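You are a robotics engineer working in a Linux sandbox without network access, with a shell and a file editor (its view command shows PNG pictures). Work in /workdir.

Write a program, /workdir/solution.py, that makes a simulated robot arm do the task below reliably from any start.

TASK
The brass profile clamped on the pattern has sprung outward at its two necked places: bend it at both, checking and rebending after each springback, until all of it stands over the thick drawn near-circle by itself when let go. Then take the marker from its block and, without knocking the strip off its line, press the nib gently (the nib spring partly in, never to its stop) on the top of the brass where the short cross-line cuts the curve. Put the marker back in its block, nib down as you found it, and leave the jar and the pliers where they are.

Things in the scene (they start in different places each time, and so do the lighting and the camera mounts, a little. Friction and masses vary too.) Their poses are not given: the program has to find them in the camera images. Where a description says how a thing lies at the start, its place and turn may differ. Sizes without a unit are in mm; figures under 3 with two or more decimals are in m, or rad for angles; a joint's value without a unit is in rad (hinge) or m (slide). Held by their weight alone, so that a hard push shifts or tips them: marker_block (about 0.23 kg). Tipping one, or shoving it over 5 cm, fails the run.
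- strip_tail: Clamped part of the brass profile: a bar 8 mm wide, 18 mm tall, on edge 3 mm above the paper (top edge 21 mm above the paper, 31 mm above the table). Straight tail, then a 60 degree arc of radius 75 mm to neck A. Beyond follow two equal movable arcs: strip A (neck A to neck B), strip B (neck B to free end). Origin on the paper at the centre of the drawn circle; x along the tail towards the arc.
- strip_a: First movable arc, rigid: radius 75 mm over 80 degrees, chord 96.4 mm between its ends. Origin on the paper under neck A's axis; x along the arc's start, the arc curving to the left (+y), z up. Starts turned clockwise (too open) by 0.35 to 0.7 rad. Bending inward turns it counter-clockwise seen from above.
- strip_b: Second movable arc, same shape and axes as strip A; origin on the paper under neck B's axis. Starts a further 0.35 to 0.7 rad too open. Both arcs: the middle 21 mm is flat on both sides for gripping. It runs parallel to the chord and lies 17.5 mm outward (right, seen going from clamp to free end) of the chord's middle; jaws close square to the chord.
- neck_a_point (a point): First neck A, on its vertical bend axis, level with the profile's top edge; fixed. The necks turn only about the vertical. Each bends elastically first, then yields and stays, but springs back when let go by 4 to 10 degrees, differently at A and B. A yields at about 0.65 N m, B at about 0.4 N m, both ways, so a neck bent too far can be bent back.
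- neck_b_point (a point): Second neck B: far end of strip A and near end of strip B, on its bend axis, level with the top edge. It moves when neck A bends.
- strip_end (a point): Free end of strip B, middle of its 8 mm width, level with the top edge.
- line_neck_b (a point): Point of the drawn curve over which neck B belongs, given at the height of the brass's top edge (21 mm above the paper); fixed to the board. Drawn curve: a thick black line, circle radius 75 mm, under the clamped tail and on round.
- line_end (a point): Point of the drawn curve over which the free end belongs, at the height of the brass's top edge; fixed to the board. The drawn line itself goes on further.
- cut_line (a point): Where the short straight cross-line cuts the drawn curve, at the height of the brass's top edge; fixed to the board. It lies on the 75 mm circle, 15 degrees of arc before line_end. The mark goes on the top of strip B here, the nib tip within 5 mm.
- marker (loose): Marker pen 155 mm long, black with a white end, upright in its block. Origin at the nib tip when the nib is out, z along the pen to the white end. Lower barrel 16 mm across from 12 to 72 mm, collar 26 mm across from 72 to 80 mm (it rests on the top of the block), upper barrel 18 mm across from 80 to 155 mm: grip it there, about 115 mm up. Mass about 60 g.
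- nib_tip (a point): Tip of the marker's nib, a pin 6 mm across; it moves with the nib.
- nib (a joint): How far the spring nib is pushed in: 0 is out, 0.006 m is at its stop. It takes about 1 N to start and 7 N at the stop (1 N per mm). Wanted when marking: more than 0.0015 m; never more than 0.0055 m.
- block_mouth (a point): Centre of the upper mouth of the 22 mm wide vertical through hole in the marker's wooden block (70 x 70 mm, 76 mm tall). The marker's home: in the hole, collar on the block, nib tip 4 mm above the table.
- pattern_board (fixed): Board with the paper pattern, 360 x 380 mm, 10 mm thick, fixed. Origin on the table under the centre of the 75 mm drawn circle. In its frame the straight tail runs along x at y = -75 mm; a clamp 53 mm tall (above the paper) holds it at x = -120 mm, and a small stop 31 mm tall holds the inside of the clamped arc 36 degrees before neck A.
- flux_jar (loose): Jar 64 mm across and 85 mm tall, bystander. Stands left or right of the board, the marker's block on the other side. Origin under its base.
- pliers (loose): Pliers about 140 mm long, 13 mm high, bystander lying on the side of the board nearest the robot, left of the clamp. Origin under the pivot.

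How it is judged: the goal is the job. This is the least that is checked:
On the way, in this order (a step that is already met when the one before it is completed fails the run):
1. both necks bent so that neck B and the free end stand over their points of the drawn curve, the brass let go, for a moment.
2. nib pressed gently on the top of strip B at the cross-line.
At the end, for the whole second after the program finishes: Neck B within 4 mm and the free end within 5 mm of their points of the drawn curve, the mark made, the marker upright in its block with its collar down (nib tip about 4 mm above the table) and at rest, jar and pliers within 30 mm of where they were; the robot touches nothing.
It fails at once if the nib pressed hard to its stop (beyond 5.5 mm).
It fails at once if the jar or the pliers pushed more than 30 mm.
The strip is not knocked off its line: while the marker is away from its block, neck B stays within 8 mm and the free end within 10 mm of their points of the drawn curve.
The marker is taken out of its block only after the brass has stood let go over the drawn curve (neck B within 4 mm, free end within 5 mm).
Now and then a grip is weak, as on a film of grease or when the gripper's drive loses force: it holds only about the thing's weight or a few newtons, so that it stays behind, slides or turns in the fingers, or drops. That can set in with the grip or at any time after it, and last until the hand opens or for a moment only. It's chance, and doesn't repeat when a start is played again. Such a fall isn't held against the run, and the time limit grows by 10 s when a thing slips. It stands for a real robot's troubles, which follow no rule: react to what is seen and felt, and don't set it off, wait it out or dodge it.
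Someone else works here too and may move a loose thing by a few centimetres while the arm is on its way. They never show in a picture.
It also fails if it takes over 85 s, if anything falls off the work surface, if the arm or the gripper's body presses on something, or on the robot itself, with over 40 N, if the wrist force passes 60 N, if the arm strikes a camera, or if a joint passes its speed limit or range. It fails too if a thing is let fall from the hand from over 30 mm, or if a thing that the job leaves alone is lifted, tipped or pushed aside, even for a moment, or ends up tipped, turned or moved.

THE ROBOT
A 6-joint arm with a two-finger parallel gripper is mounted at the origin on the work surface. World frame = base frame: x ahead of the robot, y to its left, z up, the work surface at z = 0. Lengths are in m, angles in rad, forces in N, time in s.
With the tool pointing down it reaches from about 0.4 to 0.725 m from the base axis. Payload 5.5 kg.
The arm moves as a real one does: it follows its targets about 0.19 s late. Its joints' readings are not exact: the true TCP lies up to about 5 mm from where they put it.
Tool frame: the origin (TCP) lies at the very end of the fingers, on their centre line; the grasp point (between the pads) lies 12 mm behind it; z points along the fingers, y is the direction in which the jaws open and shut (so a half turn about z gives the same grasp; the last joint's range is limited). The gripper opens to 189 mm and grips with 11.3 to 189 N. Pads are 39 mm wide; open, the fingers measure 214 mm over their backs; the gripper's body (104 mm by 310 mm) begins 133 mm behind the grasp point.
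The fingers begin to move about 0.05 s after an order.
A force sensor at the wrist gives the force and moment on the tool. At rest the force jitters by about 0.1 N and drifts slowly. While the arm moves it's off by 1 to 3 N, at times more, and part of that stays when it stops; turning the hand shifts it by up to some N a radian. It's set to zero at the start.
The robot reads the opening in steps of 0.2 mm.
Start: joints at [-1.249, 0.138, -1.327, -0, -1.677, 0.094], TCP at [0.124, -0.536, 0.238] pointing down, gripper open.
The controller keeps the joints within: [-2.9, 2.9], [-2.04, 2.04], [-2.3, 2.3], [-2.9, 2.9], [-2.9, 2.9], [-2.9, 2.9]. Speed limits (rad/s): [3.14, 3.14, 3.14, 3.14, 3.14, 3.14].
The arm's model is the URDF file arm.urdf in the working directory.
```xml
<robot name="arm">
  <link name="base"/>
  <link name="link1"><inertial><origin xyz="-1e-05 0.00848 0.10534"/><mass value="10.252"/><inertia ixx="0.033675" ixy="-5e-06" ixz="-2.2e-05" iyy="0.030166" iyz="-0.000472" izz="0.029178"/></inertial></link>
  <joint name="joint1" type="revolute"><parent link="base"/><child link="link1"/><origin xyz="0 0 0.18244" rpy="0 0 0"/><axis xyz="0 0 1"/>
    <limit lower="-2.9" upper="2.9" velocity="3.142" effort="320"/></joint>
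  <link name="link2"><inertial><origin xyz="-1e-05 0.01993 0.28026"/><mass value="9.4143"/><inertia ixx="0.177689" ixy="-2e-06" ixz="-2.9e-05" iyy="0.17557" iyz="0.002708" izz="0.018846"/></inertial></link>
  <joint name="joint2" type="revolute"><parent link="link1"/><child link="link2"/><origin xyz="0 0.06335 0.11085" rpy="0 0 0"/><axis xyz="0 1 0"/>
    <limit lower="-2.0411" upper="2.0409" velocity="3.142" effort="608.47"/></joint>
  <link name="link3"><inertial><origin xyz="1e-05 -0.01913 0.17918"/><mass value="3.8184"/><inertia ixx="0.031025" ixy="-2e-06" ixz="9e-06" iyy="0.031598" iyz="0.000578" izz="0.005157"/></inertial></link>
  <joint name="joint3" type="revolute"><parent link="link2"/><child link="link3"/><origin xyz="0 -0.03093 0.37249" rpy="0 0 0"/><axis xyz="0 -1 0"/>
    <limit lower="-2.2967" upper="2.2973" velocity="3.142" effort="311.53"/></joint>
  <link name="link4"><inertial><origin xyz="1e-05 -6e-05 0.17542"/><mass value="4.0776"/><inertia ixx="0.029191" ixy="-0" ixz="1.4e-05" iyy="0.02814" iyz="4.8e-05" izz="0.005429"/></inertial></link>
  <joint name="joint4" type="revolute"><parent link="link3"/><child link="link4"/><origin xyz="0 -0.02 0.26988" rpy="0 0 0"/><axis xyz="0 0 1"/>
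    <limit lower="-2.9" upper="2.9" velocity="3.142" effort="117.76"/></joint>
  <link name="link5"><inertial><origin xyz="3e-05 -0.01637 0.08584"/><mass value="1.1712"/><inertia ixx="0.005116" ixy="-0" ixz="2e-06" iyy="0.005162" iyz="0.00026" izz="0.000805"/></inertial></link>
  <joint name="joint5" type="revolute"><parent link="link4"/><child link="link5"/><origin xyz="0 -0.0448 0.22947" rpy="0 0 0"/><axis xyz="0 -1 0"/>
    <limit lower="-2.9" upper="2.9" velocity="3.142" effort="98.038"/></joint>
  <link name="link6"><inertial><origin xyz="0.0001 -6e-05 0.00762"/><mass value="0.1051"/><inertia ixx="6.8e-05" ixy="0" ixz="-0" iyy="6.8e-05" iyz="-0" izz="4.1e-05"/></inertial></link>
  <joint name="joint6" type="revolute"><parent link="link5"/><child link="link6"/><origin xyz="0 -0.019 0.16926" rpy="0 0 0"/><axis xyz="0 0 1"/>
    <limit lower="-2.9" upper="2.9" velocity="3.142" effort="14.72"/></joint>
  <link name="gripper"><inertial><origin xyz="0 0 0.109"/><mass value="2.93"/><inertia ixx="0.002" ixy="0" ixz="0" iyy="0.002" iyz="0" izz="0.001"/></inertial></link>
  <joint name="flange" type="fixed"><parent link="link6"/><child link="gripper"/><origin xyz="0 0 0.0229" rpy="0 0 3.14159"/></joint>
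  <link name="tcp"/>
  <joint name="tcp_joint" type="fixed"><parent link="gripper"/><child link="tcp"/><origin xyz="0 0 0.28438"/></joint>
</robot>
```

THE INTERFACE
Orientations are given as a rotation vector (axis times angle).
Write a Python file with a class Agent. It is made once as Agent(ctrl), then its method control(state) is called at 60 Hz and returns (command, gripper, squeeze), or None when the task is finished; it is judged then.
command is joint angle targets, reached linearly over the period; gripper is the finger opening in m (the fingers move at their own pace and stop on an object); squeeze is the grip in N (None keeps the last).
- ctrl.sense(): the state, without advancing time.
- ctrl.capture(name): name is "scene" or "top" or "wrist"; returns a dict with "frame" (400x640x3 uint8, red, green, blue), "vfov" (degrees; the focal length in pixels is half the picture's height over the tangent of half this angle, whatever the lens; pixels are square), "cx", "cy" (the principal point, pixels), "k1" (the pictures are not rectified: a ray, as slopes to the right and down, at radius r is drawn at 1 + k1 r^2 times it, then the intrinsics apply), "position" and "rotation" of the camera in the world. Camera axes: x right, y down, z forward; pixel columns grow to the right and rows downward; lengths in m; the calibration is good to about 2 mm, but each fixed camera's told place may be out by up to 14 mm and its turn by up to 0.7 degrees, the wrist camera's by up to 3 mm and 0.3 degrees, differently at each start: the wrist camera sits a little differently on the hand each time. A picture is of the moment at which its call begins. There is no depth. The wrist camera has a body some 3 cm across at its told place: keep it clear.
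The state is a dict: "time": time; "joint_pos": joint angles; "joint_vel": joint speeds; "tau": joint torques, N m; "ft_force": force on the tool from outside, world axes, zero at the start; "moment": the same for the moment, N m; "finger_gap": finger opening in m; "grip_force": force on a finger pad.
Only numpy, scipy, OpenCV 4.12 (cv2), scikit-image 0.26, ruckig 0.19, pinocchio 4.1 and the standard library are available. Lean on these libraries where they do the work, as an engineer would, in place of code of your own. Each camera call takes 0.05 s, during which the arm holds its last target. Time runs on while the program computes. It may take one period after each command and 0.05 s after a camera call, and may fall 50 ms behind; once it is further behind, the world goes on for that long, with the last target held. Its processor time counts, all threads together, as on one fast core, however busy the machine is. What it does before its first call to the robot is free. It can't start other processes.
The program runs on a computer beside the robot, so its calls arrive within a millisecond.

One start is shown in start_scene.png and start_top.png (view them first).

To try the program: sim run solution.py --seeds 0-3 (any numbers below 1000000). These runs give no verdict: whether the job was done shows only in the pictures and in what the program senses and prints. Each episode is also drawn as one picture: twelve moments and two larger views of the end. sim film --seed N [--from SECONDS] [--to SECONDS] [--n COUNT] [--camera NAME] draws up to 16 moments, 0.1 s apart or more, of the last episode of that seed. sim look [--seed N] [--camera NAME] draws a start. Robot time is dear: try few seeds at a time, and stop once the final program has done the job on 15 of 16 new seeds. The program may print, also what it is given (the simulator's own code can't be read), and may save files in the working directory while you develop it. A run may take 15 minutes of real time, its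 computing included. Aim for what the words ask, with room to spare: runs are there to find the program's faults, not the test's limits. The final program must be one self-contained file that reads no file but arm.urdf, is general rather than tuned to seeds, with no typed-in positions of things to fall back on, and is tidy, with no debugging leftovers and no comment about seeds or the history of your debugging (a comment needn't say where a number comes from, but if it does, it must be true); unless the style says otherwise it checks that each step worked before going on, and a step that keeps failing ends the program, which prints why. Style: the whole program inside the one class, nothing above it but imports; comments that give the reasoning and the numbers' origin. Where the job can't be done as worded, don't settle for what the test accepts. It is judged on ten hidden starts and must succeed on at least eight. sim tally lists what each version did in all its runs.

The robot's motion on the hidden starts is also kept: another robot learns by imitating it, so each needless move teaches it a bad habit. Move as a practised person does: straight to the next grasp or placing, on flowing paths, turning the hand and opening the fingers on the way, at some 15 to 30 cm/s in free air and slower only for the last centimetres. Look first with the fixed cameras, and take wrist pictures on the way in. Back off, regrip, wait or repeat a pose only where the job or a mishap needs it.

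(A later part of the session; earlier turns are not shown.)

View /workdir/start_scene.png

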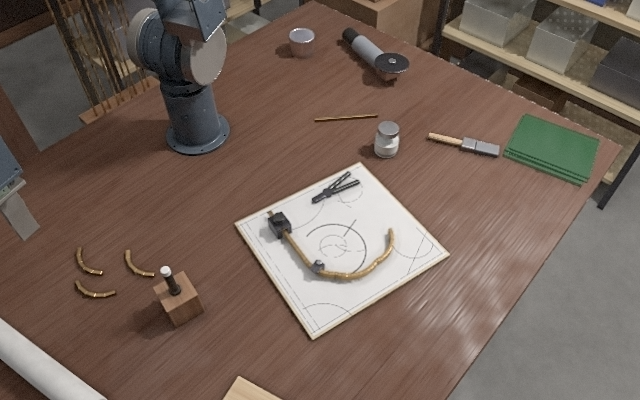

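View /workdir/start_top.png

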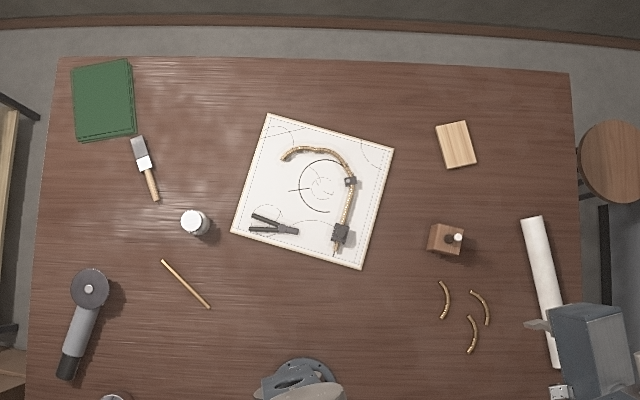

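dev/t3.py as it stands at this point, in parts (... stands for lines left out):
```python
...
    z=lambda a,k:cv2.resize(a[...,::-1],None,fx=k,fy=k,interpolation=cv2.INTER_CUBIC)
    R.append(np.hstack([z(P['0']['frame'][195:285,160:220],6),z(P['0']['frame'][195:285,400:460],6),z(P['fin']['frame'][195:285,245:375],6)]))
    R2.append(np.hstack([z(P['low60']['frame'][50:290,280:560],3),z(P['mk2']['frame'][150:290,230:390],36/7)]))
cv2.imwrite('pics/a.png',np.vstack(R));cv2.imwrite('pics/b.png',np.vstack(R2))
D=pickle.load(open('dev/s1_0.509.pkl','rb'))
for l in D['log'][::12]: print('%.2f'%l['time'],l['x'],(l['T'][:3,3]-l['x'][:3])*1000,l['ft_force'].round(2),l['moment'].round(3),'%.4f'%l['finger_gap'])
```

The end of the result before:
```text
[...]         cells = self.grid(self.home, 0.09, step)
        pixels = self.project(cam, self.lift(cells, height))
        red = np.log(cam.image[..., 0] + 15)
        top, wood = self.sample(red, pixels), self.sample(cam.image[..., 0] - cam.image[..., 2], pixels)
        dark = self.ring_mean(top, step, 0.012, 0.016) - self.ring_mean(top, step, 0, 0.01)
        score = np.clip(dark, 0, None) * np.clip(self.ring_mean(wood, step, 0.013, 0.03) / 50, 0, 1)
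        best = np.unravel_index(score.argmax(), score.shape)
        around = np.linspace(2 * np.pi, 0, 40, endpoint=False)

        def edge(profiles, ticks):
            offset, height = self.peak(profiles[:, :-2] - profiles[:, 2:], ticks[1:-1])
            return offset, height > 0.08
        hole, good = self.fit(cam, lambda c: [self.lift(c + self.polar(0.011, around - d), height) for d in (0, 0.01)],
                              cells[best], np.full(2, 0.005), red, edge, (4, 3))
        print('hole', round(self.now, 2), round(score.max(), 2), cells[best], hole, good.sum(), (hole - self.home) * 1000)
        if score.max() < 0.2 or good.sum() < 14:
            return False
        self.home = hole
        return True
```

```bash
cd /workdir; cat > solution.py <<'E'
from types import SimpleNamespace

import cv2
import numpy as np
import pinocchio as pin
import ruckig
from scipy.spatial.transform import Rotation


class Agent:
    """Bends the brass profile onto its drawn circle, marks it, and puts the marker back.

    One grip on the middle of strip B governs both necks: the hand's place sets neck A and its
    heading sets A + B. The wrist camera sees the strip between the opened fingers, so each
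    springback is measured without the hand leaving it. The fixed cameras can be 25 mm out and
    only say where to go; all fine work is relative to the wrist camera, calibrated on the pads.

    The job is a generator that runs one step per control period. Used throughout (m, rad, N, s):
      pose   x, y, z, yaw, pitch of the TCP; pitch 0 points down, the camera is on the yaw side
      board  x, y, z, yaw and two tilts of the drawn circle's centre, on the paper
      necks  the angles of necks A and B; 0 is on the line, positive is inward
      pen    the marker in the tool frame: x, y of its axis level with the grasp point, the
             length from there to the nib, and its turn about the jaw direction
    """

    # From the task's description. Places on the circle are angles from the board's x axis.
    RADIUS = 0.075
    NECK_A, NECK_B, GRIP, CUT, END = np.radians([-30, 50, 90, 115, 130])
    PAPER, BRASS_TOP, BOARD_SIZE = 0.010, 0.021, np.array([0.36, 0.38])
    BLOCK_TOP, PEN_HOME, PEN_GRIP, GRASP = 0.076, 0.004, 0.115, 0.012
    PERIOD, LAG = 1 / 60, 0.19

    # The pattern as measured in pictures, in its own frame: board's middle and border lines.
    BOARD_MIDDLE = np.array([-0.02, 0.03])
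    BORDER_X, BORDER_Y = (-0.1854, 0.1472), (-0.1481, -0.1351, 0.2028)
    # The brass shows its top and a dimmer side. Views from different places agree best when the
    # middle of its yellow band is taken to be this high above the paper.
    BRASS_BAND = 0.017
    # The inner pad bridges the curve, so the jaws shut at 9.3 mm, centred inside the strip's line.
    JAW_RADIUS = 0.0744
    # The marker's rims as the wrist camera sees them: height above the nib, apparent radius, arc
    # in degrees from the camera's side, samples. White end (three), collar, end of the barrel.
    RIMS = ((0.155, 0.0087, (110, 250), 12), (0.155, 0.009, (-60, 60), 8), (0.143, 0.0086, (-50, 50), 8),
            (0.072, 0.0106, (-50, 50), 8), (0.012, 0.0064, (-80, 80), 10))

    PRESS = 4.0     # 1 N to start and 1 N per mm: the nib is 3 mm in, between 1.5 and 5.5 mm
    CRUISE = 0.27   # speed in free air
    HOVER = 0.185   # fingertips 26 mm above the standing marker

    class Failed(Exception):
        """A step keeps failing, so the program ends."""

    class Slipped(Exception):
        """The marker has moved in the fingers or left them."""

    def __init__(self, ctrl):
        cv2.setNumThreads(1)
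        self.model = pin.buildModelFromUrdf("arm.urdf")
        self.data, self.tcp = self.model.createData(), self.model.getFrameId("tcp")
        self.ctrl, self.state = ctrl, ctrl.sense()
        self.q, self.sent = np.array(self.state["joint_pos"]), self.now
        self.base, self.legs = self.pose(), []          # the target is base plus the legs under way
        self.gap, self.squeeze = self.state["finger_gap"], 40.0
        self.force, self.twist = np.zeros(3), 0.0       # smoothed wrist force and vertical moment
        self.mount = np.zeros(4)                        # wrist camera's shift and roll on the hand
        self.board = self.necks = self.home = None      # home: x, y of the marker's hole
        self.pen, self.pushed = None, 0.0               # pushed: how far a press may have slid it up
        self.marked = self.lost = self.wary = False     # wary: the marker's hold is known less well
        self.script = self.job()

    def control(self, state):
        self.state = state
        self.force += 0.4 * (state["ft_force"] - self.force)
        self.twist += 0.4 * (state["moment"][2] - self.twist)
        try:
            if self.pen is not None and state["finger_gap"] < 0.012:    # the barrel holds 17 mm
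                self.pen, self.lost = None, True
                self.script.throw(self.Slipped("the marker has left the fingers"))
            else:
                next(self.script)
        except StopIteration:
            return None
        except self.Failed as why:
            self.say(f"stopped: {why}")
            return None
        # Whatever is asked, the joints stay inside their range and under 2.5 rad/s.
        most = 2.5 * max(self.now - self.sent, self.PERIOD)
        step = self.solve(self.target(self.now + self.PERIOD), self.q) - self.q
        limit = self.model.upperPositionLimit - 0.03
        self.q, self.sent = np.clip(self.q + np.clip(step, -most, most), -limit, limit), self.now
        return self.q, self.gap, self.squeeze

    def say(self, text):
        print(f"{self.now:5.1f} s  {text}")

    # ---------------------------------------------------------------------------------- the job

    def job(self):
        self.survey()
        yield from self.shape_strip()
        yield from self.use_pen()
        if np.any(self.misfit() > [0.0032, 0.0042]):    # last seen after the mark; allowed: 4 and 5
            self.say("the brass has left its line")
            yield from self.shape_strip()
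            yield from self.until(self.move(self.at_height(self.goal, 0.07)) + self.LAG)
        self.say("finished")

    def survey(self):
        """Rough places of everything from the top camera, while the arm is still out of its view."""
        top = self.look("top")
        self.board = self.find_board(top)
        self.necks = self.search_necks(top, np.full(2, -0.525), 0.25)   # each is 0.35 to 0.7 open
        self.home = self.find_pen(top, self.board[:2], (0.27, 0.57), 0.003)
        if self.home is None:
            self.home = self.find_pen(self.look("scene"), self.board[:2], (0.27, 0.57), 0.003)
        if self.home is None:
            raise self.Failed("neither fixed camera shows the marker in its block")
        self.calibrate_mount(self.look("wrist"))

    # -------------------------------------------------------------------------------- the brass

    def shape_strip(self):
        """Bend, let go, look, and bend again by the springback that was seen."""
        yield from self.reach_strip()
        spring = np.radians([4.5, 4.5])     # about the least there can be, so as not to overbend
        for _ in range(8):
            # A degree at A moves the free end 2.6 mm, at B 1.7 mm. A neck within 1.5 mm is left.
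            start, error = self.necks, np.abs(self.necks) * [0.148, 0.096]
            way = -np.sign(start) * ((error > 0.0015) | (error == error.max()))
            furthest = yield from self.bend(np.where(way, way * spring, start), way, spring)
            seen = yield from self.see_brass(0.004, 0.5)
            if seen:
                self.say("let go: neck B {:.1f} mm and the end {:.1f} mm off".format(*1000 * self.misfit()))
                if np.all(self.misfit() < [0.002, 0.0025]):     # half of what is allowed
                    return
            if seen and furthest is not None:
                # In trials the strip followed the hand about 2 % short over a long bend. A
                # springback well outside the stated 4 to 10 degrees is a slip, and is not learnt.
                back = way * (furthest - self.necks) - 0.018 * np.abs(furthest - start)
                spring = np.where((back > np.radians(3)) & (back < np.radians(11.5)), back, spring)
            grip = self.grip_pose(self.necks)
            if seen and np.linalg.norm((grip - self.goal)[:2]) < 0.02 and abs((grip - self.goal)[3]) < 0.2:
                self.gap = 0.035            # the strip is still between the fingers
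                yield from self.until(self.move(grip, 0.08) + 0.1)
            else:
                yield from self.reach_strip()
        raise self.Failed("the brass does not come to rest over its line")

    def reach_strip(self):
        """Swing in and down round strip B, correcting the aim from a wrist picture on the way."""
        for _ in range(3):
            arrive = yield from self.travel(self.grip_pose(self.necks), 0.12, 0.06)
            yield from self.until(arrive - 0.8)         # by then the hand is past the tall things
            self.move(self.at_height(self.goal, 0.06))
            yield from self.until(arrive - 0.08)
            if (yield from self.see_brass(0.044, 0.25)) or (yield from self.see_brass(0.044, 0.5)):
                grip = self.grip_pose(self.necks)
                aligned = self.move(self.at_height(grip, 0.06), 0.15)
                yield from self.until(max(aligned - 0.25, self.done - 0.4))
                if (yield from self.lower(grip, 0.1)):
                    return
        raise self.Failed("could not get the fingers round strip B")

    def bend(self, held, way, spring):
        """Grip, take the necks to `held` in the directions `way`, ease off and let go.

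        Returns the furthest angles reached, or None if the grip gave way. Under load the joints
        stick up to 5 mm short, which would trade A for B by 3 degrees. So A is servoed on the
        joint readings, and the heading is always the A actually reached plus the B wanted.
        """
        force, twist = self.force.copy(), self.twist
        width = yield from self.close(70.0)
        start = furthest = self.necks
        seat = np.array([self.gripped_necks()[0][0] - start[0], 0])    # jaws off the flat's middle
        course = self.timing(np.linalg.norm((self.grip_pose(held) - self.grip_pose(start))[:2]), 0.09, 0.3)
        began, lead, give, self.legs = self.now, 0.0, np.zeros(3), []
        while True:
            necks, chord = self.gripped_necks()
            necks, load, couple = necks - seat, self.force - force, self.twist - twist
            if not 0.006 < width < 0.013 or abs(self.state["finger_gap"] - width) > 0.003 or np.linalg.norm(load) > 38:
                self.say("the grip on the brass gave way")
                self.halt()
                self.necks, furthest = necks, None
                break
            furthest = np.where(way * necks > way * furthest, necks, furthest)
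            there = np.all(way * (held - furthest) < np.radians(0.25)) and abs(couple) < 0.25
            if self.now > began + course.duration + (0.0 if there else 1.3):
                # Ease off first, so that the strip does not snap back. 6 degrees is harmless even
                # to a neck that springs 4: it would take 8 to yield the other way.
                self.necks = held - way * np.maximum(spring, np.radians(6))
                yield from self.until(self.move(self.grip_pose(self.necks + seat), 0.09) + 0.1)
                break
            aim, due = (start + (held - start) * self.share(course, self.now - began - delay) for delay in (0, self.LAG))
            lead = np.clip(lead + 2.5 * self.PERIOD * (due[0] - necks[0]), -0.06, 0.06)
            # The strip is rigid along A's chord and upright, so the hand gives way there: along the
            # chord until the jaws bear no couple. With the arm's 5 N/mm that takes about 0.4 s.
            give += self.PERIOD * np.r_[0.011 * couple * chord, 1e-4 * load[2]]
            ahead = aim[0] + lead - necks[0]
            self.base = self.grip_pose(seat + [necks[0] + ahead, aim[1] - ahead]) + np.r_[give, 0, 0]
            yield
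        self.gap = 0.056                    # wide enough for the camera to see to the free end
        yield from self.until(self.now + 0.35)
        return furthest

    # ------------------------------------------------------------------------------- the marker

    def use_pen(self):
        """Mark and put back. After any slip the marker goes home first, to be gripped afresh."""
        for _ in range(8):
            try:
                if self.lost:
                    yield from self.retrieve_pen()
                elif self.pen is not None:
                    yield from self.stow_pen(self.goal[3])
                if not self.marked:
                    yield from self.take_pen()
                    yield from self.mark()
                    yield from self.stow_pen(self.goal[3])
                yield from self.withdraw()
                return
            except self.Slipped as what:
                self.say(what)
                self.halt()
                self.wary = True
        raise self.Failed("the marker keeps slipping")

    def take_pen(self):
        """Look three times on the way in, as the block may be moved at any moment."""
        yaw = self.board[3] + self.CUT - np.pi / 2      # along the strip at the mark
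        height = self.table + self.PEN_HOME + self.PEN_GRIP - self.GRASP
        over = np.linalg.norm(self.goal[:2] - self.home) < 0.015 and abs(self.goal[4]) < 0.1
        for _ in range(4):
            arrive = yield from self.travel(np.r_[self.home, 0, yaw, 0], 0 if over else self.table + self.HOVER, 0.09)
            over = False
            if arrive - self.now > 0.7:
                yield from self.until(arrive - 0.65)
                if (yield from self.see_pen_in_block()):
                    self.move(np.r_[self.home, self.goal[2:]], 0.15)
            yield from self.until(self.done - 0.1)
            if not (yield from self.see_pen_in_block()):
                if not (yield from self.look_from_behind(self.see_pen_in_block)):
                    raise self.Failed("the marker is not to be seen in its block")
                continue
            yield from self.until(self.move(np.r_[self.home, self.goal[2:]], 0.15) - 0.3)
            yield from self.until(self.move(self.at_height(self.goal, height), 0.15) - 0.15)
            seen = yield from self.see_pen_in_block()
            miss = np.abs(self.turn(self.home - self.goal[:2], -yaw))
            if not seen or miss[1] > 0.03:              # not between the fingers any more
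                continue
            if np.any(miss > [0.003, 0.0015]):
                self.move(np.r_[self.home, self.goal[2:]], 0.15)
            # The arm must have stopped sinking, or it would press the collar on the block.
            yield from self.until(self.done + 0.15)
            self.base[2] += 0.0005
            width = yield from self.close(40.0)
            cam = self.look("wrist")
            pen = self.centre_pen(cam, self.standing_pen(cam), 0.012) * [1, 0, 1, 1]    # jaws centre it
            if 0.015 < width < 0.02 and abs(pen[0]) < 0.008:
                self.pen, self.pushed, self.wary = pen, 0.0, False
                self.home = self.nib(cam.hand)[:2]
                return
            self.gap = 0.09
            yield from self.until(self.now + 0.25)
        raise self.Failed("could not grip the marker")

    def mark(self):
        """Draw the marker out and bring it down on the strip, watching that it stays put in the hand."""
        # Setting off upward, the sticking elbow pulls the hand 3 mm towards the base. Aiming half
        # of that outward keeps the barrel within its play in the hole.
        self.base[:2] *= 1 + 0.0015 / np.linalg.norm(self.base[:2])
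        up = self.move(self.at_height(self.goal, self.goal[2] + 0.1), 0.2)     # nib 28 mm over the block
        yield from self.until(up - 0.35)
        yield from self.check_grip(self.look("wrist"))
        yaw = self.goal[3]
        arrive = self.move(self.at_height(self.pen_pose(self.spot(), yaw), self.goal[2]))
        yield from self.until(arrive - 0.3)
        yield from self.check_grip(self.look("wrist"))
        self.move(self.pen_pose(self.spot(0.03), yaw), 0.15)
        yield from self.until(arrive + 0.05)
        cam = self.look("wrist")
        yield from self.check_grip(cam)
        if not ((yield from self.see_brass(0.006, 0.05, cam)) or (yield from self.see_brass(0.012, 0.15))):
            raise self.Failed("the strip is not to be seen under the marker")
        yield from self.until(self.move(self.pen_pose(self.spot(0.009), yaw), 0.1) - 0.1)
        yield from self.press()

    def press(self):
        """Servo on the nib's force: the strip's height is not known well enough to go by travel."""
        surface, give_up = self.spot()[2], self.now + 5
        readings, steady = [], 0
        while steady < 12:
            height = self.nib(self.hand())[2] - surface
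            # The sensor's error depends on the motion, so its zero is taken while creeping down,
            # just before the nib can touch.
            if height > 0.004 or not readings:
                readings.append(self.force[2])
            push = self.force[2] - np.median(readings[-10:])
            steady = steady + 1 if abs(push - self.PRESS) < 0.6 else 0
            # At 12 mm/s the target is at most 2.3 mm, or 2.3 N, ahead of the lagging arm.
            self.base[2] -= self.PERIOD * np.clip(0.003 * (self.PRESS - push), -0.012, 0.012)
            self.pushed = max(0.0, -height - 0.005)
            if height < -0.012 or self.now > give_up:   # a sound press took 7 mm in trials
                raise self.Slipped("the nib does not take up the press")
            yield
        self.marked = True
        self.say(f"marked with {push:.1f} N")

    def stow_pen(self, yaw):
        """Put the marker into its hole and let go. The barrel has 3 mm of play."""
        def nib_at(height, offset):
            return self.pen_pose(np.r_[self.home + self.polar(offset, yaw), self.table + height], yaw)

        upright = abs(self.pen[3]) < 0.5                # otherwise it was picked up lying
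        # The camera judges least well along its own direction, so that is where retries aim off.
        for offset in (0, 0.004, -0.004, 0.008, -0.008):
            nib = self.nib(self.hand())
            if offset or np.linalg.norm(nib[:2] - self.home) > 0.008 or nib[2] > self.table + 0.055:
                yield from self.reach_hole(lambda: nib_at(self.BLOCK_TOP + 0.025, offset), upright)
                self.squeeze = 20.0 if upright else 40.0    # a slide, rather than a hard push, on a miss
                if self.wary:                           # feel the nib and the barrel's end in
                    yield from self.until(self.move(nib_at(self.BLOCK_TOP + 0.008, offset), 0.08) + 0.3)
                    if not (yield from self.lower(nib_at(self.BLOCK_TOP - 0.018, offset), 0.016, 3.0)):
                        continue
            yield from self.lower(nib_at(self.PEN_HOME, offset), 0.12)
            if self.nib(self.hand())[2] < self.table + 0.02:
                self.gap, self.pen = 0.07, None
                yield from self.until(self.now + 0.2)
                return
            self.wary = True
        raise self.Failed("the marker does not go into its hole")

    def reach_hole(self, above, upright):
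        """Carry the marker to the pose above(), which follows the hole and the hold as they are seen."""
        far = np.linalg.norm((above() - self.goal)[:2]) > 0.15
        arrive = yield from self.travel(above(), above()[2], speed=self.CRUISE if upright else 0.18)
        if far and upright:
            yield from self.see_brass(0.006, 0.15)      # is it still on its line?
        for _ in range(3):
            # First from a little way off, where the marker does not hide the hole, then from above.
            for early in (0.35, -0.1) if far and upright else (-0.1,):
                yield from self.until(max(arrive - early, self.done - 0.4))
                cam = self.look("wrist")
                if upright and (yield from self.see_held_pen(cam)):
                    self.wary = True
                seen = yield from self.see_hole(cam)
                if np.linalg.norm(above() - self.goal) > 0.001:
                    self.move(above(), 0.15)
            if seen or not upright:                     # a leaning hand may not see the block's top
                yield from self.until(self.done - 0.15)
                return
            if not (yield from self.look_from_behind(lambda: self.see_hole(self.look("wrist")))):
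                break
            arrive, far = self.move(above(), 0.15), False
        raise self.Failed("the marker's hole is not to be seen")

    def look_from_behind(self, see):
        """Draw back, so that the fingers no longer hide a block that has been moved, and look."""
        back = np.r_[self.polar(-0.07, self.goal[3]), 0.03, 0, 0]
        yield from self.until(self.move(self.goal + back) + 0.1)
        return (yield from see())

    def withdraw(self):
        yield from self.until(self.move(self.at_height(self.goal, self.table + self.HOVER)))
        if abs(self.goal[4]) > 0.1:
            yield from self.until(self.move(np.r_[self.home, self.goal[2:4], 0], 0.18) + 0.1)
        if not ((yield from self.see_pen_in_block()) or (yield from self.look_from_behind(self.see_pen_in_block))):
            self.lost = True
            raise self.Slipped("the marker does not stand in its block")
        yield from self.until(self.done + 0.1)

    def check_grip(self, cam):
        if (yield from self.see_held_pen(cam)):
            raise self.Slipped("the marker has moved in the fingers")

    # -------------------------------------------------------------------------- a fallen marker

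    def retrieve_pen(self):
        """Find the lost marker and, unless it stayed in its block, stand it there again."""
        self.gap, yaw = 0.09, self.goal[3]
        yield from self.until(self.now + 0.4)
        if (yield from self.see_pen_in_block()):
            self.lost = False
            return
        here, between = self.goal[:2], (self.home + self.board[:2]) / 2
        for middle, back in ((here, 0), (here, 0.1), (between, 0.1), (self.home, 0.1), (self.board[:2], 0.1)):
            yield from self.until((yield from self.travel(np.r_[middle - self.polar(back, yaw), 0, yaw, 0], 0.2)) + 0.3)
            if (yield from self.see_pen_in_block()):
                self.lost = False
                return
            lying = yield from self.see_lying_pen(middle, 0.3)
            if lying is not None and (yield from self.pick_up_pen(*lying)):
                return
        raise self.Failed("the fallen marker could not be found and picked up")

    def pick_up_pen(self, middle, axis):
        """Grip the lying marker with the hand leaning, so that leaning the other way stands it up."""
        def heading():      # of the nib, within half a turn of the arm's own so that the wrist has room
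            bearing = np.arctan2(middle[1], middle[0])
            return bearing + (np.arctan2(axis[1], axis[0]) - bearing + np.pi) % (2 * np.pi) - np.pi

        above = np.r_[middle[:2] - 0.08 * axis[:2], 0.13, heading(), 0]     # the camera is over it
        if self.rehearse([above]) is None:
            return False
        self.gap = 0.044
        yield from self.until(self.move(above) + 0.3)
        lying = yield from self.see_lying_pen(middle[:2], 0.1)
        if lying is None:
            return False
        middle, axis = lying
        plan = self.plan_pick_up(middle, axis, heading())
        if plan is None:
            return False
        grasp, yaw = plan
        yield from self.until(self.move(self.at_height(grasp, grasp[2] + 0.06), 0.18) - 0.1)
        yield from self.until(self.move(self.at_height(grasp, grasp[2] + 0.02), 0.1) + 0.3)
        if not (yield from self.lower(grasp, 0.015, 4.0)):      # the fingers' corners have touched down
            yield from self.until(self.now + 0.3)
        width = yield from self.close(60.0)
        if not 0.014 < width < 0.02:
            self.gap = 0.044
            yield from self.until(self.now + 0.2)
            return False
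        hand = self.hand()
        nib, along = hand.actInv(middle + 0.0775 * axis), hand.rotation.T @ axis
        length = (nib[2] + self.GRASP) / along[2]
        self.pen = np.array([nib[0] - length * along[0], 0, length, np.arctan2(along[0], along[2])])
        self.lost, self.wary, self.yaw = False, True, yaw
        yield from self.stow_pen(yaw)
        return True

    def plan_pick_up(self, middle, axis, heading):
        """The grasp pose, and the yaw at the block, that the joints can reach with least motion."""
        # Grip the upper barrel where the fingers can reach deepest beside it.
        sides = self.turn(self.grid(0, (0.015, 0.033), 0.003).reshape(-1, 2), heading)
        places = [middle + (0.0775 - height) * axis for height in (0.115, 0.102, 0.13)]
        place = max(places, key=lambda p: min(0.009, p[2] - self.ground(p[:2] + sides).max()))
        corner = place - 0.006 * axis - [0, 0, 0.016]
        bearing = np.arctan2(self.home[1], self.home[0])
        for lean in np.radians([30, 40, 20]):
            pitch = -lean - np.arcsin(axis[2])
            edge = Rotation.from_euler("yz", [pitch, heading]).apply([0.0195, 0, 0])    # half a pad
            grasp = np.r_[corner + edge, heading, pitch]
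            plans = []
            for yaw in bearing + np.radians([-130, -110, -90, -70, 70, 90, 110, 130]):
                stood = np.r_[self.home, 0.21, yaw, np.pi / 2 - lean]
                motion = self.rehearse([grasp, self.at_height(grasp, 0.21), stood, self.at_height(stood, 0.11)])
                if motion is not None:
                    plans.append((motion, yaw))
            if plans:
                return grasp, min(plans)[1]
        return None

    def ground(self, points):
        """Height of the board, brass, stop, clamp or block under these points, else of the table."""
        local = self.turn(points - self.board[:2], -self.board[3])
        x, y = local[..., 0], local[..., 1]
        angle = np.arctan2(y, x)
        curve = (np.abs(np.hypot(x, y) - self.RADIUS) < 0.005) & (angle > -np.pi / 2) & (angle < self.END)
        tail = (np.abs(y + self.RADIUS) < 0.005) & (x > -0.17) & (x < 0)
        stop = np.linalg.norm(local - self.polar(0.07, self.NECK_A - np.radians(36)), axis=-1) < 0.014
        clamp = np.abs(local - [-0.12, -self.RADIUS]).max(-1) < 0.022
        board = (np.abs(local - self.BOARD_MIDDLE) < self.BOARD_SIZE / 2).all(-1)
        block = np.linalg.norm(points - self.home, axis=-1) < 0.036
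        return self.table + np.select([block, clamp, stop, curve | tail, board], [0.076, 0.063, 0.041, 0.031, 0.01])

    def rest(self, middle, heading):
        """Middle and axis (towards the nib) of a marker that lies here with its weight lowest."""
        heights = np.arange(0, 0.156, 0.002)
        radii = np.select([heights < 0.012, heights < 0.072, heights < 0.081], [0.003, 0.008, 0.013], 0.009)
        lowest = self.ground(middle + self.polar(0.0775 - heights, heading)) + radii
        slopes = np.linspace(-0.5, 0.5, 201)
        weight_at = 0.085                   # centre of mass, from the volumes of its parts
        levels = (lowest - slopes[:, None] * (weight_at - heights)).max(1)
        slope = slopes[levels.argmin()]
        return np.r_[middle, levels.min() + slope * (weight_at - 0.0775)], np.r_[self.polar(1, heading), slope] / np.hypot(1, slope)

    # ----------------------------------------------------------------------------------- motion
    # A move is a straight, jerk-limited leg added to those under way. Overlapping legs round the
    # corners, and a correction from a picture blends in without a stop.

    @property
    def now(self):
        return self.state["time"]

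    @property
    def goal(self):
        return self.target(np.inf)

    @property
    def done(self):
        return max([self.now] + [leg.end for leg in self.legs])

    def target(self, time):
        return self.base + sum(leg.shift * self.share(leg.course, time - leg.start) for leg in self.legs)

    def move(self, pose, speed=CRUISE, end=0.0):
        """Start a leg that brings the goal to `pose`, ending no sooner than `end`; returns its end."""
        shift = pose - self.goal
        length = max(np.linalg.norm(shift[:3]), 0.17 * np.abs(shift[3:]).sum())    # 1.6 rad/s at cruise
        course = self.timing(length, speed, 0.7, end - self.now)
        self.base = self.base + sum(leg.shift for leg in self.legs if leg.end <= self.now)
        self.legs = [leg for leg in self.legs if leg.end > self.now]
        self.legs.append(SimpleNamespace(shift=shift, course=course, start=self.now, end=self.now + course.duration))
        return self.legs[-1].end

    def travel(self, pose, height, gap=None, speed=CRUISE):
        """Rise to `height` if below it and sweep over to above `pose`; returns the time of arrival."""
        earliest = 0.0
        if self.goal[2] < height - 0.002:
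            up = self.move(self.at_height(self.goal, height))
            yield from self.until(min(self.now + 0.4, up - 0.1))    # clear of what was gripped
            earliest = up + 0.4
        self.gap = gap or self.gap
        return self.move(self.at_height(pose, self.goal[2]), speed, earliest)

    def lower(self, pose, speed, limit=8.0):
        """Move down, but stop and return False on meeting something. Motion alone reads up to 3 N."""
        zero = self.force[2]
        self.move(pose, speed)
        end = self.done + 0.15
        while self.now < end:
            if self.force[2] - zero > limit:
                self.halt()
                self.base[2] += 0.0015      # the lagging arm is still sinking
                return False
            yield
        return True

    def close(self, squeeze):
        """Shut the fingers until they stop; returns their opening."""
        self.gap, self.squeeze = 0.0, squeeze
        give_up, gaps = self.now + 1.2, []
        while self.now < give_up and (len(gaps) < 9 or gaps[-5] - gaps[-1] > 0.0003):
            yield
            gaps.append(self.state["finger_gap"])
        return gaps[-1]

    def halt(self):
        pose = self.pose()
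        pose[3] += 2 * np.pi * np.round((self.target(self.now)[3] - pose[3]) / (2 * np.pi))
        self.base, self.legs = pose, []

    def until(self, time):
        while self.now < time:
            yield

    @staticmethod
    def timing(length, speed, accel, duration=0.0):
        plan, length = ruckig.InputParameter(1), max(length, 1e-4)
        plan.target_position, plan.minimum_duration = [1.0], max(0.0, duration)
        plan.max_velocity, plan.max_acceleration = [speed / length], [accel / length]
        plan.max_jerk = [8 * accel / length]
        course = ruckig.Trajectory(1)
        ruckig.Ruckig(1).calculate(plan, course)
        return course

    @staticmethod
    def share(course, elapsed):
        return course.at_time(np.clip(elapsed, 0, course.duration))[0][0]

    def hand(self, q=None):
        pin.framesForwardKinematics(self.model, self.data, np.asarray(self.state["joint_pos"] if q is None else q))
        return self.data.oMf[self.tcp].copy()

    def pose(self):
        hand = self.hand()
        x, y, z = hand.rotation.T
        return np.r_[hand.translation, np.arctan2(y[0], -y[1]), np.arctan2(-x[2], -z[2])]

    def solve(self, pose, q):
        """Damped Newton steps from the nearby joint angles q."""
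        wanted = Rotation.from_euler("xyz", [np.pi, pose[4], pose[3]]).as_matrix()
        for _ in range(3):
            hand = self.hand(q)
            error = np.r_[pose[:3] - hand.translation, pin.log3(wanted @ hand.rotation.T)]
            jac = pin.computeFrameJacobian(self.model, self.data, q, self.tcp, pin.LOCAL_WORLD_ALIGNED)
            q = q + np.linalg.solve(jac.T @ jac + 1e-5 * np.eye(6), jac.T @ error)
        return q

    def rehearse(self, poses):
        """Joint motion needed to go through these poses, or None if the arm cannot."""
        q, motion = self.q, 0.0
        for start, stop in zip([self.goal] + poses, poses):
            for pose in np.linspace(start, stop, 9)[1:]:
                before, q = q, self.solve(pose, q)
                motion += np.abs(q - before).sum()
                # The wrist stays bent, but not so far that the gripper's body nears the forearm.
                if (np.any(np.abs(q) > self.model.upperPositionLimit - 0.06) or not 0.4 < abs(q[4]) < 2.1
                        or np.linalg.norm(self.hand(q).translation - pose[:3]) > 0.002):
                    return None
        return motion

    # --------------------------------------------------------------------------------- geometry

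    @staticmethod
    def turn(points, angle):
        c, s = np.cos(angle), np.sin(angle)
        return np.stack([c * points[..., 0] - s * points[..., 1], s * points[..., 0] + c * points[..., 1]], -1)

    @staticmethod
    def polar(radius, angle):
        return np.stack([radius * np.cos(angle), radius * np.sin(angle)], -1)

    @staticmethod
    def lift(points, height):
        return np.concatenate([points, np.full(points.shape[:-1] + (1,), height)], -1)

    @staticmethod
    def at_height(pose, z):
        return np.r_[pose[:2], z, pose[3:]]

    @staticmethod
    def grid(middle, reach, step):
        counts = np.round(np.broadcast_to(np.divide(reach, step), 2))
        return middle + step * np.stack(np.meshgrid(*(np.arange(-n, n + 1) for n in counts), indexing="ij"), -1)

    @property
    def table(self):
        """The table's height as the joint readings have it."""
        return self.board[2] - self.PAPER

    def on_board(self, points, height, board=None):
        board = self.board if board is None else board
        return self.lift(points, height) @ Rotation.from_euler("zxy", board[3:]).as_matrix().T + board[:3]

    def arc(self, necks, places):
        """Where, on the board, the brass is that belongs at these places on the circle."""
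        points = self.polar(self.RADIUS, places)
        for neck, angle in ((self.NECK_B, necks[1]), (self.NECK_A, necks[0])):
            pivot = self.polar(self.RADIUS, neck)
            points = pivot + self.turn(points - pivot, angle * (places > neck))
        return points

    def misfit(self):
        """Distances of neck B and the free end from their points of the drawn curve."""
        places = np.array([self.NECK_B, self.END])
        return np.linalg.norm(self.arc(self.necks, places) - self.polar(self.RADIUS, places), axis=1)

    def spot(self, above=0.0):
        """The middle of the strip's top at the cross-line."""
        return self.on_board(self.arc(self.necks, np.array([self.CUT])), self.BRASS_TOP + above)[0]

    def grip_pose(self, necks):
        """Jaws on strip B's flat, camera towards neck B, fingertips 7.5 mm above the paper."""
        point = self.arc(necks, np.array([self.GRIP]))[0] - self.polar(self.RADIUS - self.JAW_RADIUS, self.GRIP + necks.sum())
        return np.r_[self.board[:2] + self.turn(point, self.board[3]), self.board[2] + 0.0075, self.board[3] + necks.sum(), 0]

    def gripped_necks(self):
        """The neck angles that the hand's measured pose implies, and the direction of A's chord."""
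        pose = self.pose()
        heading = pose[3] - self.board[3]
        a, b = self.polar(self.RADIUS, np.array([self.NECK_A, self.NECK_B]))
        jaws = self.turn(pose[:2] - self.board[:2], -self.board[3])
        chord = jaws + self.turn(b - self.polar(self.JAW_RADIUS, self.GRIP), heading) - a
        first = np.arctan2(*chord[::-1]) - np.arctan2(*(b - a)[::-1])
        return np.array([first, heading - first]), self.turn(chord / np.linalg.norm(chord), self.board[3])

    def pen_points(self, pen, heights=0.0, radii=0.0, angles=0.0):
        """Points of the marker's surface in the tool frame; by default its nib."""
        x, y, length, turn = pen
        flat = self.turn(np.stack(np.broadcast_arrays(radii * np.cos(angles), length - heights), -1), -turn)
        return np.stack(np.broadcast_arrays(x + flat[..., 0], y + radii * np.sin(angles), flat[..., 1] - self.GRASP), -1)

    def nib(self, hand):
        return hand.act(self.pen_points(self.pen))

    def pen_pose(self, nib, yaw):
        """The pose that holds the marker upright with its nib at this point."""
        axes = Rotation.from_euler("xyz", [np.pi, self.pen[3], yaw])
        return np.r_[nib - axes.apply(self.pen_points(self.pen)), yaw, self.pen[3]]

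    def standing_pen(self, cam):
        """The marker at home, as seen from a hand that points down."""
        return np.r_[cam.hand.actInv(np.r_[self.home, self.table + self.PEN_HOME]) + [0, 0, self.GRASP], 0]

    # ---------------------------------------------------------------------------------- cameras

    def look(self, name):
        """A picture with its calibration, and the mask `clear` of what the hand does not hide."""
        self.state = self.ctrl.sense()
        hand, gap = self.hand(), self.state["finger_gap"]
        shot = self.ctrl.capture(name)
        self.state = self.ctrl.sense()
        image = shot["frame"].astype(np.float32)
        cam = SimpleNamespace(
            image=image, clear=np.ones(image.shape[:2], np.float32), hand=hand, gap=gap, k1=shot["k1"],
            focal=len(image) / 2 / np.tan(np.radians(shot["vfov"]) / 2), centre=np.array([shot["cx"], shot["cy"]]),
            place=np.array(shot["position"]), axes=Rotation.from_rotvec(shot["rotation"]).as_matrix())
        if name == "wrist":
            cam.place += hand.rotation @ self.mount[:3]
            cam.axes = pin.exp3(hand.rotation[:, 2] * self.mount[3]) @ cam.axes
            for side in (-1, 1):
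                finger = [[x, side * (gap / 2 + y), z] for x in (-0.022, 0.022)
                          for y, z in ((-0.001, 0.002), (0.015, 0.002), (-0.001, -0.095), (0.025, -0.095))]
                outline = self.project(cam, self.from_hand(cam, finger)).round().astype(np.int32)
                cv2.fillConvexPoly(cam.clear, cv2.convexHull(outline), 0)
            cam.clear[264:] = 0             # the gripper's slides and body fill these rows
        return cam

    @staticmethod
    def from_hand(cam, points):
        return np.asarray(points) @ cam.hand.rotation.T + cam.hand.translation

    @staticmethod
    def project(cam, points):
        local = (points - cam.place) @ cam.axes
        # Far outside the picture the lens model would fold points back into it, hence the clip.
        slope = np.clip(local[..., :2] / np.maximum(local[..., 2:], 1e-3), -1.4, 1.4)
        return slope * (1 + cam.k1 * (slope ** 2).sum(-1, keepdims=True)) * cam.focal + cam.centre

    @staticmethod
    def sample(image, pixels):
        where = np.ascontiguousarray(pixels, np.float32).reshape(len(pixels), -1, 2)
        return cv2.remap(image, where, None, cv2.INTER_LINEAR).reshape(pixels.shape[:-1] + image.shape[2:])

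    def plan_view(self, cam, image, cells, height):
        """The picture as it falls on a level grid."""
        return self.sample(image, self.project(cam, self.lift(cells, height)))

    def ring_mean(self, image, step, inner, outer):
        distance = np.linalg.norm(self.grid(0, outer, step), axis=-1)
        kernel = np.float32((distance >= inner) & (distance <= outer))
        return cv2.filter2D(image, -1, kernel / kernel.sum())

    @staticmethod
    def peak(profiles, ticks):
        """Sub-pixel place and height of each profile's peak; height 0 if it lies at an end."""
        best, height = profiles.argmax(1), profiles.max(1)
        weight = np.maximum(profiles - height[:, None] / 2, 0) * (np.abs(np.arange(len(ticks)) - best[:, None]) < 5)
        return weight @ ticks / (weight.sum(1) + 1e-9), height * (best > 0) * (best < len(ticks) - 1)

    def dark_line(self, profiles, ticks):
        offset, height = self.peak(profiles, ticks)
        return offset, height > 0.05

    def falling_edge(self, profiles, ticks):
        offset, height = self.peak(profiles[:, :-2] - profiles[:, 2:], ticks[1:-1])
        return offset, height > 0.08

    def yellow_band(self, profiles, ticks):
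        slope = profiles[:, 2:] - profiles[:, :-2]
        (rise, up), (fall, down) = self.peak(slope, ticks[1:-1]), self.peak(-slope, ticks[1:-1])
        return (rise + fall) / 2, (np.minimum(up, down) > 2.5) & (fall - rise > 4)

    def fit(self, cam, model, guess, spread, feature, probe, windows):
        """Pull a model's curves onto a feature image; returns its parameters and the inliers.

        model(x) gives points of the curves, and points a little further along. probe finds the
        feature across each curve, within a window of pixels. Each round is one reweighted
        Gauss-Newton step, quick enough to take on the move, with `guess` +- `spread` as prior.
        """
        x = guess.copy()
        for window in windows:
            points, ahead = model(x)
            pixels = self.project(cam, points)
            along = self.project(cam, ahead) - pixels
            normal = along[:, ::-1] * [-1, 1] / (np.linalg.norm(along, axis=1, keepdims=True) + 1e-9)
            ticks = np.arange(-window, window + 0.1, 0.5)
            offset, good = probe(self.sample(feature, pixels[:, None] + ticks[:, None] * normal[:, None]), ticks)
            good &= self.sample(cam.clear, (pixels + offset[:, None] * normal)[:, None])[:, 0] > 0.99
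            slopes = np.stack([100 * ((self.project(cam, model(x + d)[0]) - pixels) * normal).sum(1)
                               for d in np.diag(spread / 100)], 1)
            step = np.zeros(len(x))
            for scale in (window, 1.5, 0.7, 0.5):
                weighted = slopes.T * good / (1 + ((slopes @ step - offset) / scale) ** 2) ** 2
                step = np.linalg.solve(weighted @ slopes + np.eye(len(x)), weighted @ offset + (guess - x) / spread)
            x = x + step * spread
        return x, good & (np.abs(slopes @ step - offset) < 1.2)

    def calibrate_mount(self, cam):
        """The wrist camera sits up to 3 mm from its told place. The wide open red pads show where."""
        # Outline of a pad's red part, in mm from the fingertip's inner edge, fitted to pictures.
        ring = np.array([[17.5, 0, -4], [-17.5, 0, -4], [-17.5, 0, -47.7],
                         [-17.5, 2.6, -47.7], [17.5, 2.6, -47.7], [17.5, 2.6, -4]]) / 1000 + [0, cam.gap / 2, 0]
        shares = np.linspace(0.2, 0.8, 8)[:, None]
        curves = [np.vstack([(ring[i] + (shares + side * further) * (ring[i + 1] - ring[i])) * [1, side, 1]
                             for side in (-1, 1) for i in (0, 1, 3, 4)]) for further in (0, 0.01)]
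        eye = cam.hand.actInv(cam.place)

        def model(mount):                   # moving the camera is moving the pads the other way
            roll = pin.exp3(np.array([0, 0, mount[3]]))
            return [self.from_hand(cam, eye + (points - eye - mount[:3]) @ roll) for points in curves]

        red = cam.image @ np.float32([1, -2, 1]) / np.sqrt(cam.image.sum(2) + 30)
        cam.clear[:] = 1
        self.mount, good = self.fit(cam, model, np.zeros(4), np.array([0.002, 0.002, 0.001, 0.002]),
                                    red, self.falling_edge, (8, 5, 4))
        if good.mean() < 0.4:
            raise self.Failed("the finger pads are not to be seen in the wrist picture")

    # ------------------------------------------------------------------ seeing the board and brass

    def find_board(self, cam):
        """Match the board's bright outline anywhere in reach. Its clamp side faces the robot."""
        step = 0.008
        cells, around = self.grid(np.array([0.55, 0.0]), 0.45, step), self.grid(0, 0.27, step)
        white = self.plan_view(cam, cam.image.min(2), cells, self.PAPER)
        matches = []
        for yaw in np.arange(-0.75, 0.76, 0.05):
            outside = (np.abs(self.turn(around, -yaw)) - self.BOARD_SIZE / 2).max(-1) / step
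            rim = np.float32(-outside * np.exp(-outside ** 2 / 2))
            _, score, _, (j, i) = cv2.minMaxLoc(cv2.matchTemplate(white, rim - rim.mean(), cv2.TM_CCORR))
            matches.append((score, yaw, *cells[i + len(around) // 2, j + len(around) // 2]))
        _, yaw, *middle = max(matches)
        return np.r_[middle - self.turn(self.BOARD_MIDDLE, yaw), self.PAPER, yaw, 0, 0]

    def search_necks(self, cam, guess, reach):
        """The neck angles that put most of the strip on yellow (green minus blue ignores the pads)."""
        yellow = cv2.GaussianBlur(cam.image[..., 1] - cam.image[..., 2], (0, 0), 1.5) * cam.clear
        trials = self.grid(guess, reach, 0.02).reshape(-1, 2)
        points = self.arc(trials.T[..., None], np.linspace(self.NECK_A + 0.1, self.END - 0.05, 30))
        return trials[self.sample(yellow, self.project(cam, self.on_board(points, self.BRASS_BAND))).mean(1).argmax()]

    def pattern(self, further):
        """Points of the circle, the cross-line and the border, moved `further` along their lines."""
        lines = [(self.polar(0.05, self.CUT), self.polar(0.1, self.CUT), 20)]
        lines += [((-0.16, y), (0.13, y), 30) for y in self.BORDER_Y]
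        lines += [((x, -0.12), (x, 0.19), 30) for x in self.BORDER_X]
        circle = self.polar(self.RADIUS, np.radians(np.linspace(-20, 198, 80)) + further)
        return np.vstack([circle] + [np.linspace(a, b, n) + further * np.subtract(b, a) for a, b, n in lines])

    def see_brass(self, board_reach, neck_reach, cam=None):
        """Update the board and the necks from one wrist picture; returns whether both were seen.

        Both come from the same picture, so the misfit does not depend on the joint readings.
        The yields keep the arm supplied with targets meanwhile.
        """
        cam = cam or self.look("wrist")
        grey, yellow = cam.image[..., 1], cam.image[..., 1] - cam.image[..., 2]
        paper = cv2.morphologyEx(grey, cv2.MORPH_CLOSE, np.ones((5, 5)))
        ink = (1 - grey / (paper + 1)) * (cv2.dilate(yellow / (grey + 10), np.ones((5, 5))) < 0.15)
        curves = self.pattern(0), self.pattern(0.01)
        shifts = self.grid(0, board_reach, max(0.002, board_reach / 15)).reshape(-1, 1, 2)
        pixels = self.project(cam, self.on_board(curves[0][::2], 0) + self.lift(shifts, 0))
        shift = shifts[self.sample(cv2.GaussianBlur(ink, (0, 0), 1.5) * cam.clear, pixels).sum(1).argmax(), 0]
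        yield
        board, good = self.fit(cam, lambda b: [self.on_board(points, 0, b) for points in curves],
                               np.r_[self.board[:2] + shift, self.board[2:4], 0, 0],
                               np.array([0.004, 0.004, 0.002, 0.03, 0.003, 0.003]), ink, self.dark_line, (5, 3, 3))
        if good.sum() < 45:                 # some 90 are in view even with the hand down on the strip
            return False
        self.board = board
        yield
        necks = self.search_necks(cam, self.necks, neck_reach)
        yield
        places = np.radians(np.r_[-24:46:2, 56:127:2])      # both arcs, without their ends
        cam.clear = cv2.erode(cam.clear, np.ones((7, 7)))   # the whole band must be in view
        necks, good = self.fit(cam, lambda k: [self.on_board(self.arc(k, places + d), self.BRASS_BAND) for d in (0, 0.01)],
                               necks, np.full(2, 0.1), yellow, self.yellow_band, (12, 10))
        if min(good[places < self.NECK_B].sum(), good[places > self.NECK_B].sum()) < 12:
            return False
        self.necks = necks
        return True

    # ------------------------------------------------------------------------- seeing the marker

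    def find_pen(self, cam, middle, reach, step):
        """Where a small colourless disc, 155 mm up, stands over a dark collar on wood; or None."""
        cells = self.grid(middle, reach, step)
        end = self.plan_view(cam, cam.image, cells, self.table + 0.155)
        end = np.log(np.maximum(1.7 * end[..., 2] - 0.7 * end[..., 0], 0) + 25)    # grey outshines lit wood
        wood = self.plan_view(cam, cam.image[..., 0] - cam.image[..., 2], cells, self.table + 0.078)
        circle = np.abs(np.linalg.norm(self.grid(0, 0.018, step), axis=-1) - 0.016) < step / 2
        around = (cv2.dilate(cv2.blur(end, (2, 2)), np.uint8(circle)) + self.ring_mean(end, step, 0.013, 0.019)) / 2
        white = self.ring_mean(end, step, 0, 0.007) - around
        collar = (self.ring_mean(wood, step, 0.019, 0.031) - self.ring_mean(wood, step, 0, 0.011)) / 40
        score = np.maximum(white - 0.15, 0) * np.maximum(collar, 0)
        return cells[np.unravel_index(score.argmax(), score.shape)] if score.max() > 0.08 else None

    def see_pen_in_block(self):
        """Update home from the standing marker, which may have been moved some centimetres."""
        cam = self.look("wrist")
        found = self.find_pen(cam, self.home, 0.1, 0.002)
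        if found is None:
            return False
        self.home = found
        yield
        pen = self.standing_pen(cam)
        if np.linalg.norm(pen[:2]) < 0.04:  # RIMS holds for a marker about under the fingers
            self.home = cam.hand.act(self.pen_points(self.centre_pen(cam, pen, 0.004)))[:2]
        return True

    def score_pens(self, cam, pens, rims):
        """How well each marker pose has edges on its rims, a bright end and a dark collar."""
        heights, radii, angles = np.hstack([[np.full(n, height), np.full(n, radius), np.radians(np.linspace(*arc, n))]
                                            for height, radius, arc, n in rims])
        # In linear light a blurred edge stays in its place, whatever is behind it.
        light = cv2.GaussianBlur((cam.image[:310] / 255) ** 2, (0, 0), 0.7)
        level = cv2.blur(light.sum(2), (9, 9))

        def at(image, *where):
            return self.sample(image, self.project(cam, self.from_hand(cam, self.pen_points(pens.T[..., None], *where))))

        change = at(light, heights, radii + 0.0008, angles) - at(light, heights, radii - 0.0008, angles)
        edges = np.sqrt(np.abs(change).sum(-1) / (at(level, heights, radii, angles) + 0.02)).mean(1)
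        fan = np.radians([-40, -20, 0, 20, 40])
        end, collar = at(light, 0.155, 0.003, 4 * fan).sum(-1), at(light, 0.076, 0.0088, fan).sum(-1)
        return edges + 0.05 * np.log((end + 0.02) / (collar + 0.02)).mean(1)

    def centre_pen(self, cam, pen, reach):
        """Shift an upright marker sideways until its white end fits."""
        for span, step in ((reach, 0.001), (0.001, 0.0002)):
            shifts = self.grid(0, span, step).reshape(-1, 2)
            pens = pen + np.c_[shifts, 0 * shifts]
            pen = pens[self.score_pens(cam, pens, self.RIMS[:3]).argmax()]
        return pen

    def see_held_pen(self, cam):
        """Return whether the marker has slid or turned in the fingers, and if so update its hold."""
        def best(pen, reach, step):
            slips = self.grid(0, reach, np.array(step)).reshape(-1, 2)
            pens = pen + np.c_[0 * slips, slips]
            # It slides up only when pressed; without this bound, clutter below can pass for its end.
            pens = pens[pens[:, 2] > self.pen[2] - self.pushed - 0.003]
            score = self.score_pens(cam, pens, self.RIMS) - 0.2 * np.abs(pens[:, 3] - self.pen[3])
            return pens[score.argmax()], score.max()

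        pen, _ = best(self.pen, (0.044, 0.26), (0.002, 0.02))
        yield
        pen, moved = best(pen, (0.003, 0.03), (0.0005, 0.005))
        yield
        _, unmoved = best(self.pen, (0.002, 0.02), (0.0005, 0.005))     # the scatter seen in trials
        if moved < unmoved + 0.03:
            return False
        self.pen = pen
        return True

    def see_hole(self, cam):
        """Update home from the empty hole, a dark disc in wood; returns whether it was seen."""
        height, step = self.table + self.BLOCK_TOP, 0.002
        cells = self.grid(self.home, 0.09, step)
        red = np.log(cam.image[..., 0] + 15)
        top = self.plan_view(cam, red, cells, height)
        wood = self.plan_view(cam, cam.image[..., 0] - cam.image[..., 2], cells, height)
        dark = self.ring_mean(top, step, 0.012, 0.016) - self.ring_mean(top, step, 0, 0.01)
        score = np.maximum(dark, 0) * np.clip(self.ring_mean(wood, step, 0.013, 0.03) / 50, 0, 1)
        yield
        around = np.linspace(2 * np.pi, 0, 40, endpoint=False)
        hole, good = self.fit(cam, lambda c: [self.lift(c + self.polar(0.011, around - d), height) for d in (0, 0.01)],
                              cells[np.unravel_index(score.argmax(), score.shape)], np.full(2, 0.005),
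                              red, self.falling_edge, (4, 3))
        if score.max() < 0.2 or good.sum() < 14:        # from above, the marker hides half the rim
            return False
        self.home = hole
        return True

    def see_lying_pen(self, middle, reach):
        """Middle and axis of the fallen marker within `reach` of `middle`, or None."""
        cam, step = self.look("wrist"), 0.003
        shade = np.log(cam.image.mean(2) + 10)
        cells, around, level = self.grid(middle, reach, step), self.grid(0, 0.07, step), self.table + 0.025
        view = self.plan_view(cam, shade, cells, level)
        # Keep dark things between 9 and 39 mm wide, and take the best bar of the barrel's length.
        dark = cv2.morphologyEx(cv2.morphologyEx(view, cv2.MORPH_CLOSE, np.ones((3, 3))), cv2.MORPH_BLACKHAT, np.ones((13, 13)))
        dark = np.minimum(dark, 0.6) * self.plan_view(cam, cam.clear, cells, level)
        bars = []
        for heading in np.linspace(0, np.pi, 36, endpoint=False):
            bar = np.float32((np.abs(self.turn(around, -heading)) < [0.065, 0.007]).all(-1))
            _, score, _, (j, i) = cv2.minMaxLoc(cv2.filter2D(dark, -1, bar / bar.sum(), borderType=cv2.BORDER_CONSTANT))
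            bars.append((score, heading, *cells[i, j]))
        _, heading, *centre = max(bars)
        yield
        # Steps from light to dark, each as (along, across) outside and inside, in mm from the middle:
        # the barrels' sides, the white end, the barrel's shoulder, the nib's sides.
        steps = [(a, s * 11, a, s * 6) for a in np.r_[-60:-5:9, 12:62:8] for s in (-1, 1)]
        steps += [(-69, c, -62, c) for c in (-5, -2, 0, 0, 2, 5)] + [(69, s * 6, 62, s * 6) for s in (-1, 1)]
        steps += [(a, s * 7, a, 0) for a in (70, 72, 74) for s in (-1, 1)]
        steps = np.reshape(steps, (-1, 2)) / 1000
        found = []
        for heading in (heading, heading + np.pi):      # which end is the nib?
            point = np.r_[centre, level]
            for span, fine in ((0.018, 0.002), (0.006, 0.001), (0.002, 0.0005)):
                # One picture gives no depth, but the marker must rest on what is known to be there.
                rested, axis = self.rest(point[:2], heading)
                point = cam.place + (point - cam.place) * (rested[2] - cam.place[2]) / (point[2] - cam.place[2])
                shifts, turns = self.lift(self.grid(0, span, fine).reshape(-1, 1, 2), 0), np.linspace(-6, 6, 9) * span
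                scores = []
                for turn in turns:
                    model = np.c_[self.turn(steps * [np.hypot(*axis[:2]), 1], heading + turn), steps[:, 0] * axis[2]]
                    values = self.sample(shade, self.project(cam, point + shifts + model))
                    scores.append(np.clip(values[:, ::2] - values[:, 1::2], -0.8, 0.8).mean(1))
                i, j = np.unravel_index(np.argmax(scores), np.shape(scores))
                point, heading = point + shifts[j, 0], heading + turns[i]
                yield
            found.append((np.max(scores), heading, *point[:2]))
        score, heading, *centre = max(found)
        return self.rest(np.array(centre), heading) if score > 0.25 else None
E
sed -i 's/self.lost, self.wary, self.yaw = False, True, yaw/self.lost, self.wary = False, True/' solution.py
cat > dev/t17.py <<'E'
from off import *
import io,contextlib
def setup(name):
    P,L=load(name); c=Fake(P[0]); A=Agent(c)
    top=A.look('top'); A.board=A.find_board(top); A.necks=A.search_necks(top,np.full(2,-.525),.25); A.home=A.find_pen(top,A.board[:2],(.27,.57),.003)
    c.p=P[1]; A.calibrate_mount(A.look('wrist')); c.p=P[2]; run(A.see_brass(.044,.25)); return P,L,c,A
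def spy(f,*a,names=()):
    out={}
    def tr(fr,ev,arg):
        if ev=='return' and fr.f_code.co_name==f.__name__: out.update({n:fr.f_locals.get(n) for n in names})
    sys.setprofile(tr); r=f(*a); r=run(r) if hasattr(r,'send') else r; sys.setprofile(None); return r,out
if __name__=='__main__':
  I=[]
  for name in ('1406','9040','2377','4547','0201','3590'):
    P,L,c,A=setup(name); p=[p for p in P if p['name']=='wrist'][-1]; c.p=p; cam=A.look('wrist'); A.q=p['st']['joint_pos']; A.base=A.pose()
    r,o=spy(A.see_lying_pen,A.goal[:2],.3,names=('found','bars')); print(name,r,[round(f[0],2) for f in o['found']],max(o['bars'])[0])
    r2,o=spy(A.find_pen,cam,A.home,.1,.002,names=('score',)); print('   in block',r2,o['score'].max())
    im=cv2.resize(p['frame'][60:260,170:470,::-1],None,fx=3,fy=3,interpolation=cv2.INTER_CUBIC)
    if r is not None:
        m,ax=r
        for h,col in((0,(0,0,255)),(.012,(0,255,0)),(.076,(0,255,0)),(.143,(0,255,0)),(.155,(255,0,0))):
            cv2.circle(im,tuple(((A.project(cam,m+(.0775-h)*ax)-[170,60]+.5)*3).astype(int)),3,col,-1)
        b=np.arctan2(m[1],m[0]); hd=b+(np.arctan2(ax[1],ax[0])-b+np.pi)%(2*np.pi)-np.pi
        print('   plan',T(A.plan_pick_up,m,ax,hd))
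    I.append(im)
  cv2.imwrite('pics/a.png',np.vstack([np.hstack(I[i:i+2]) for i in (0,2,4)]))
E
python dev/t17.py
```

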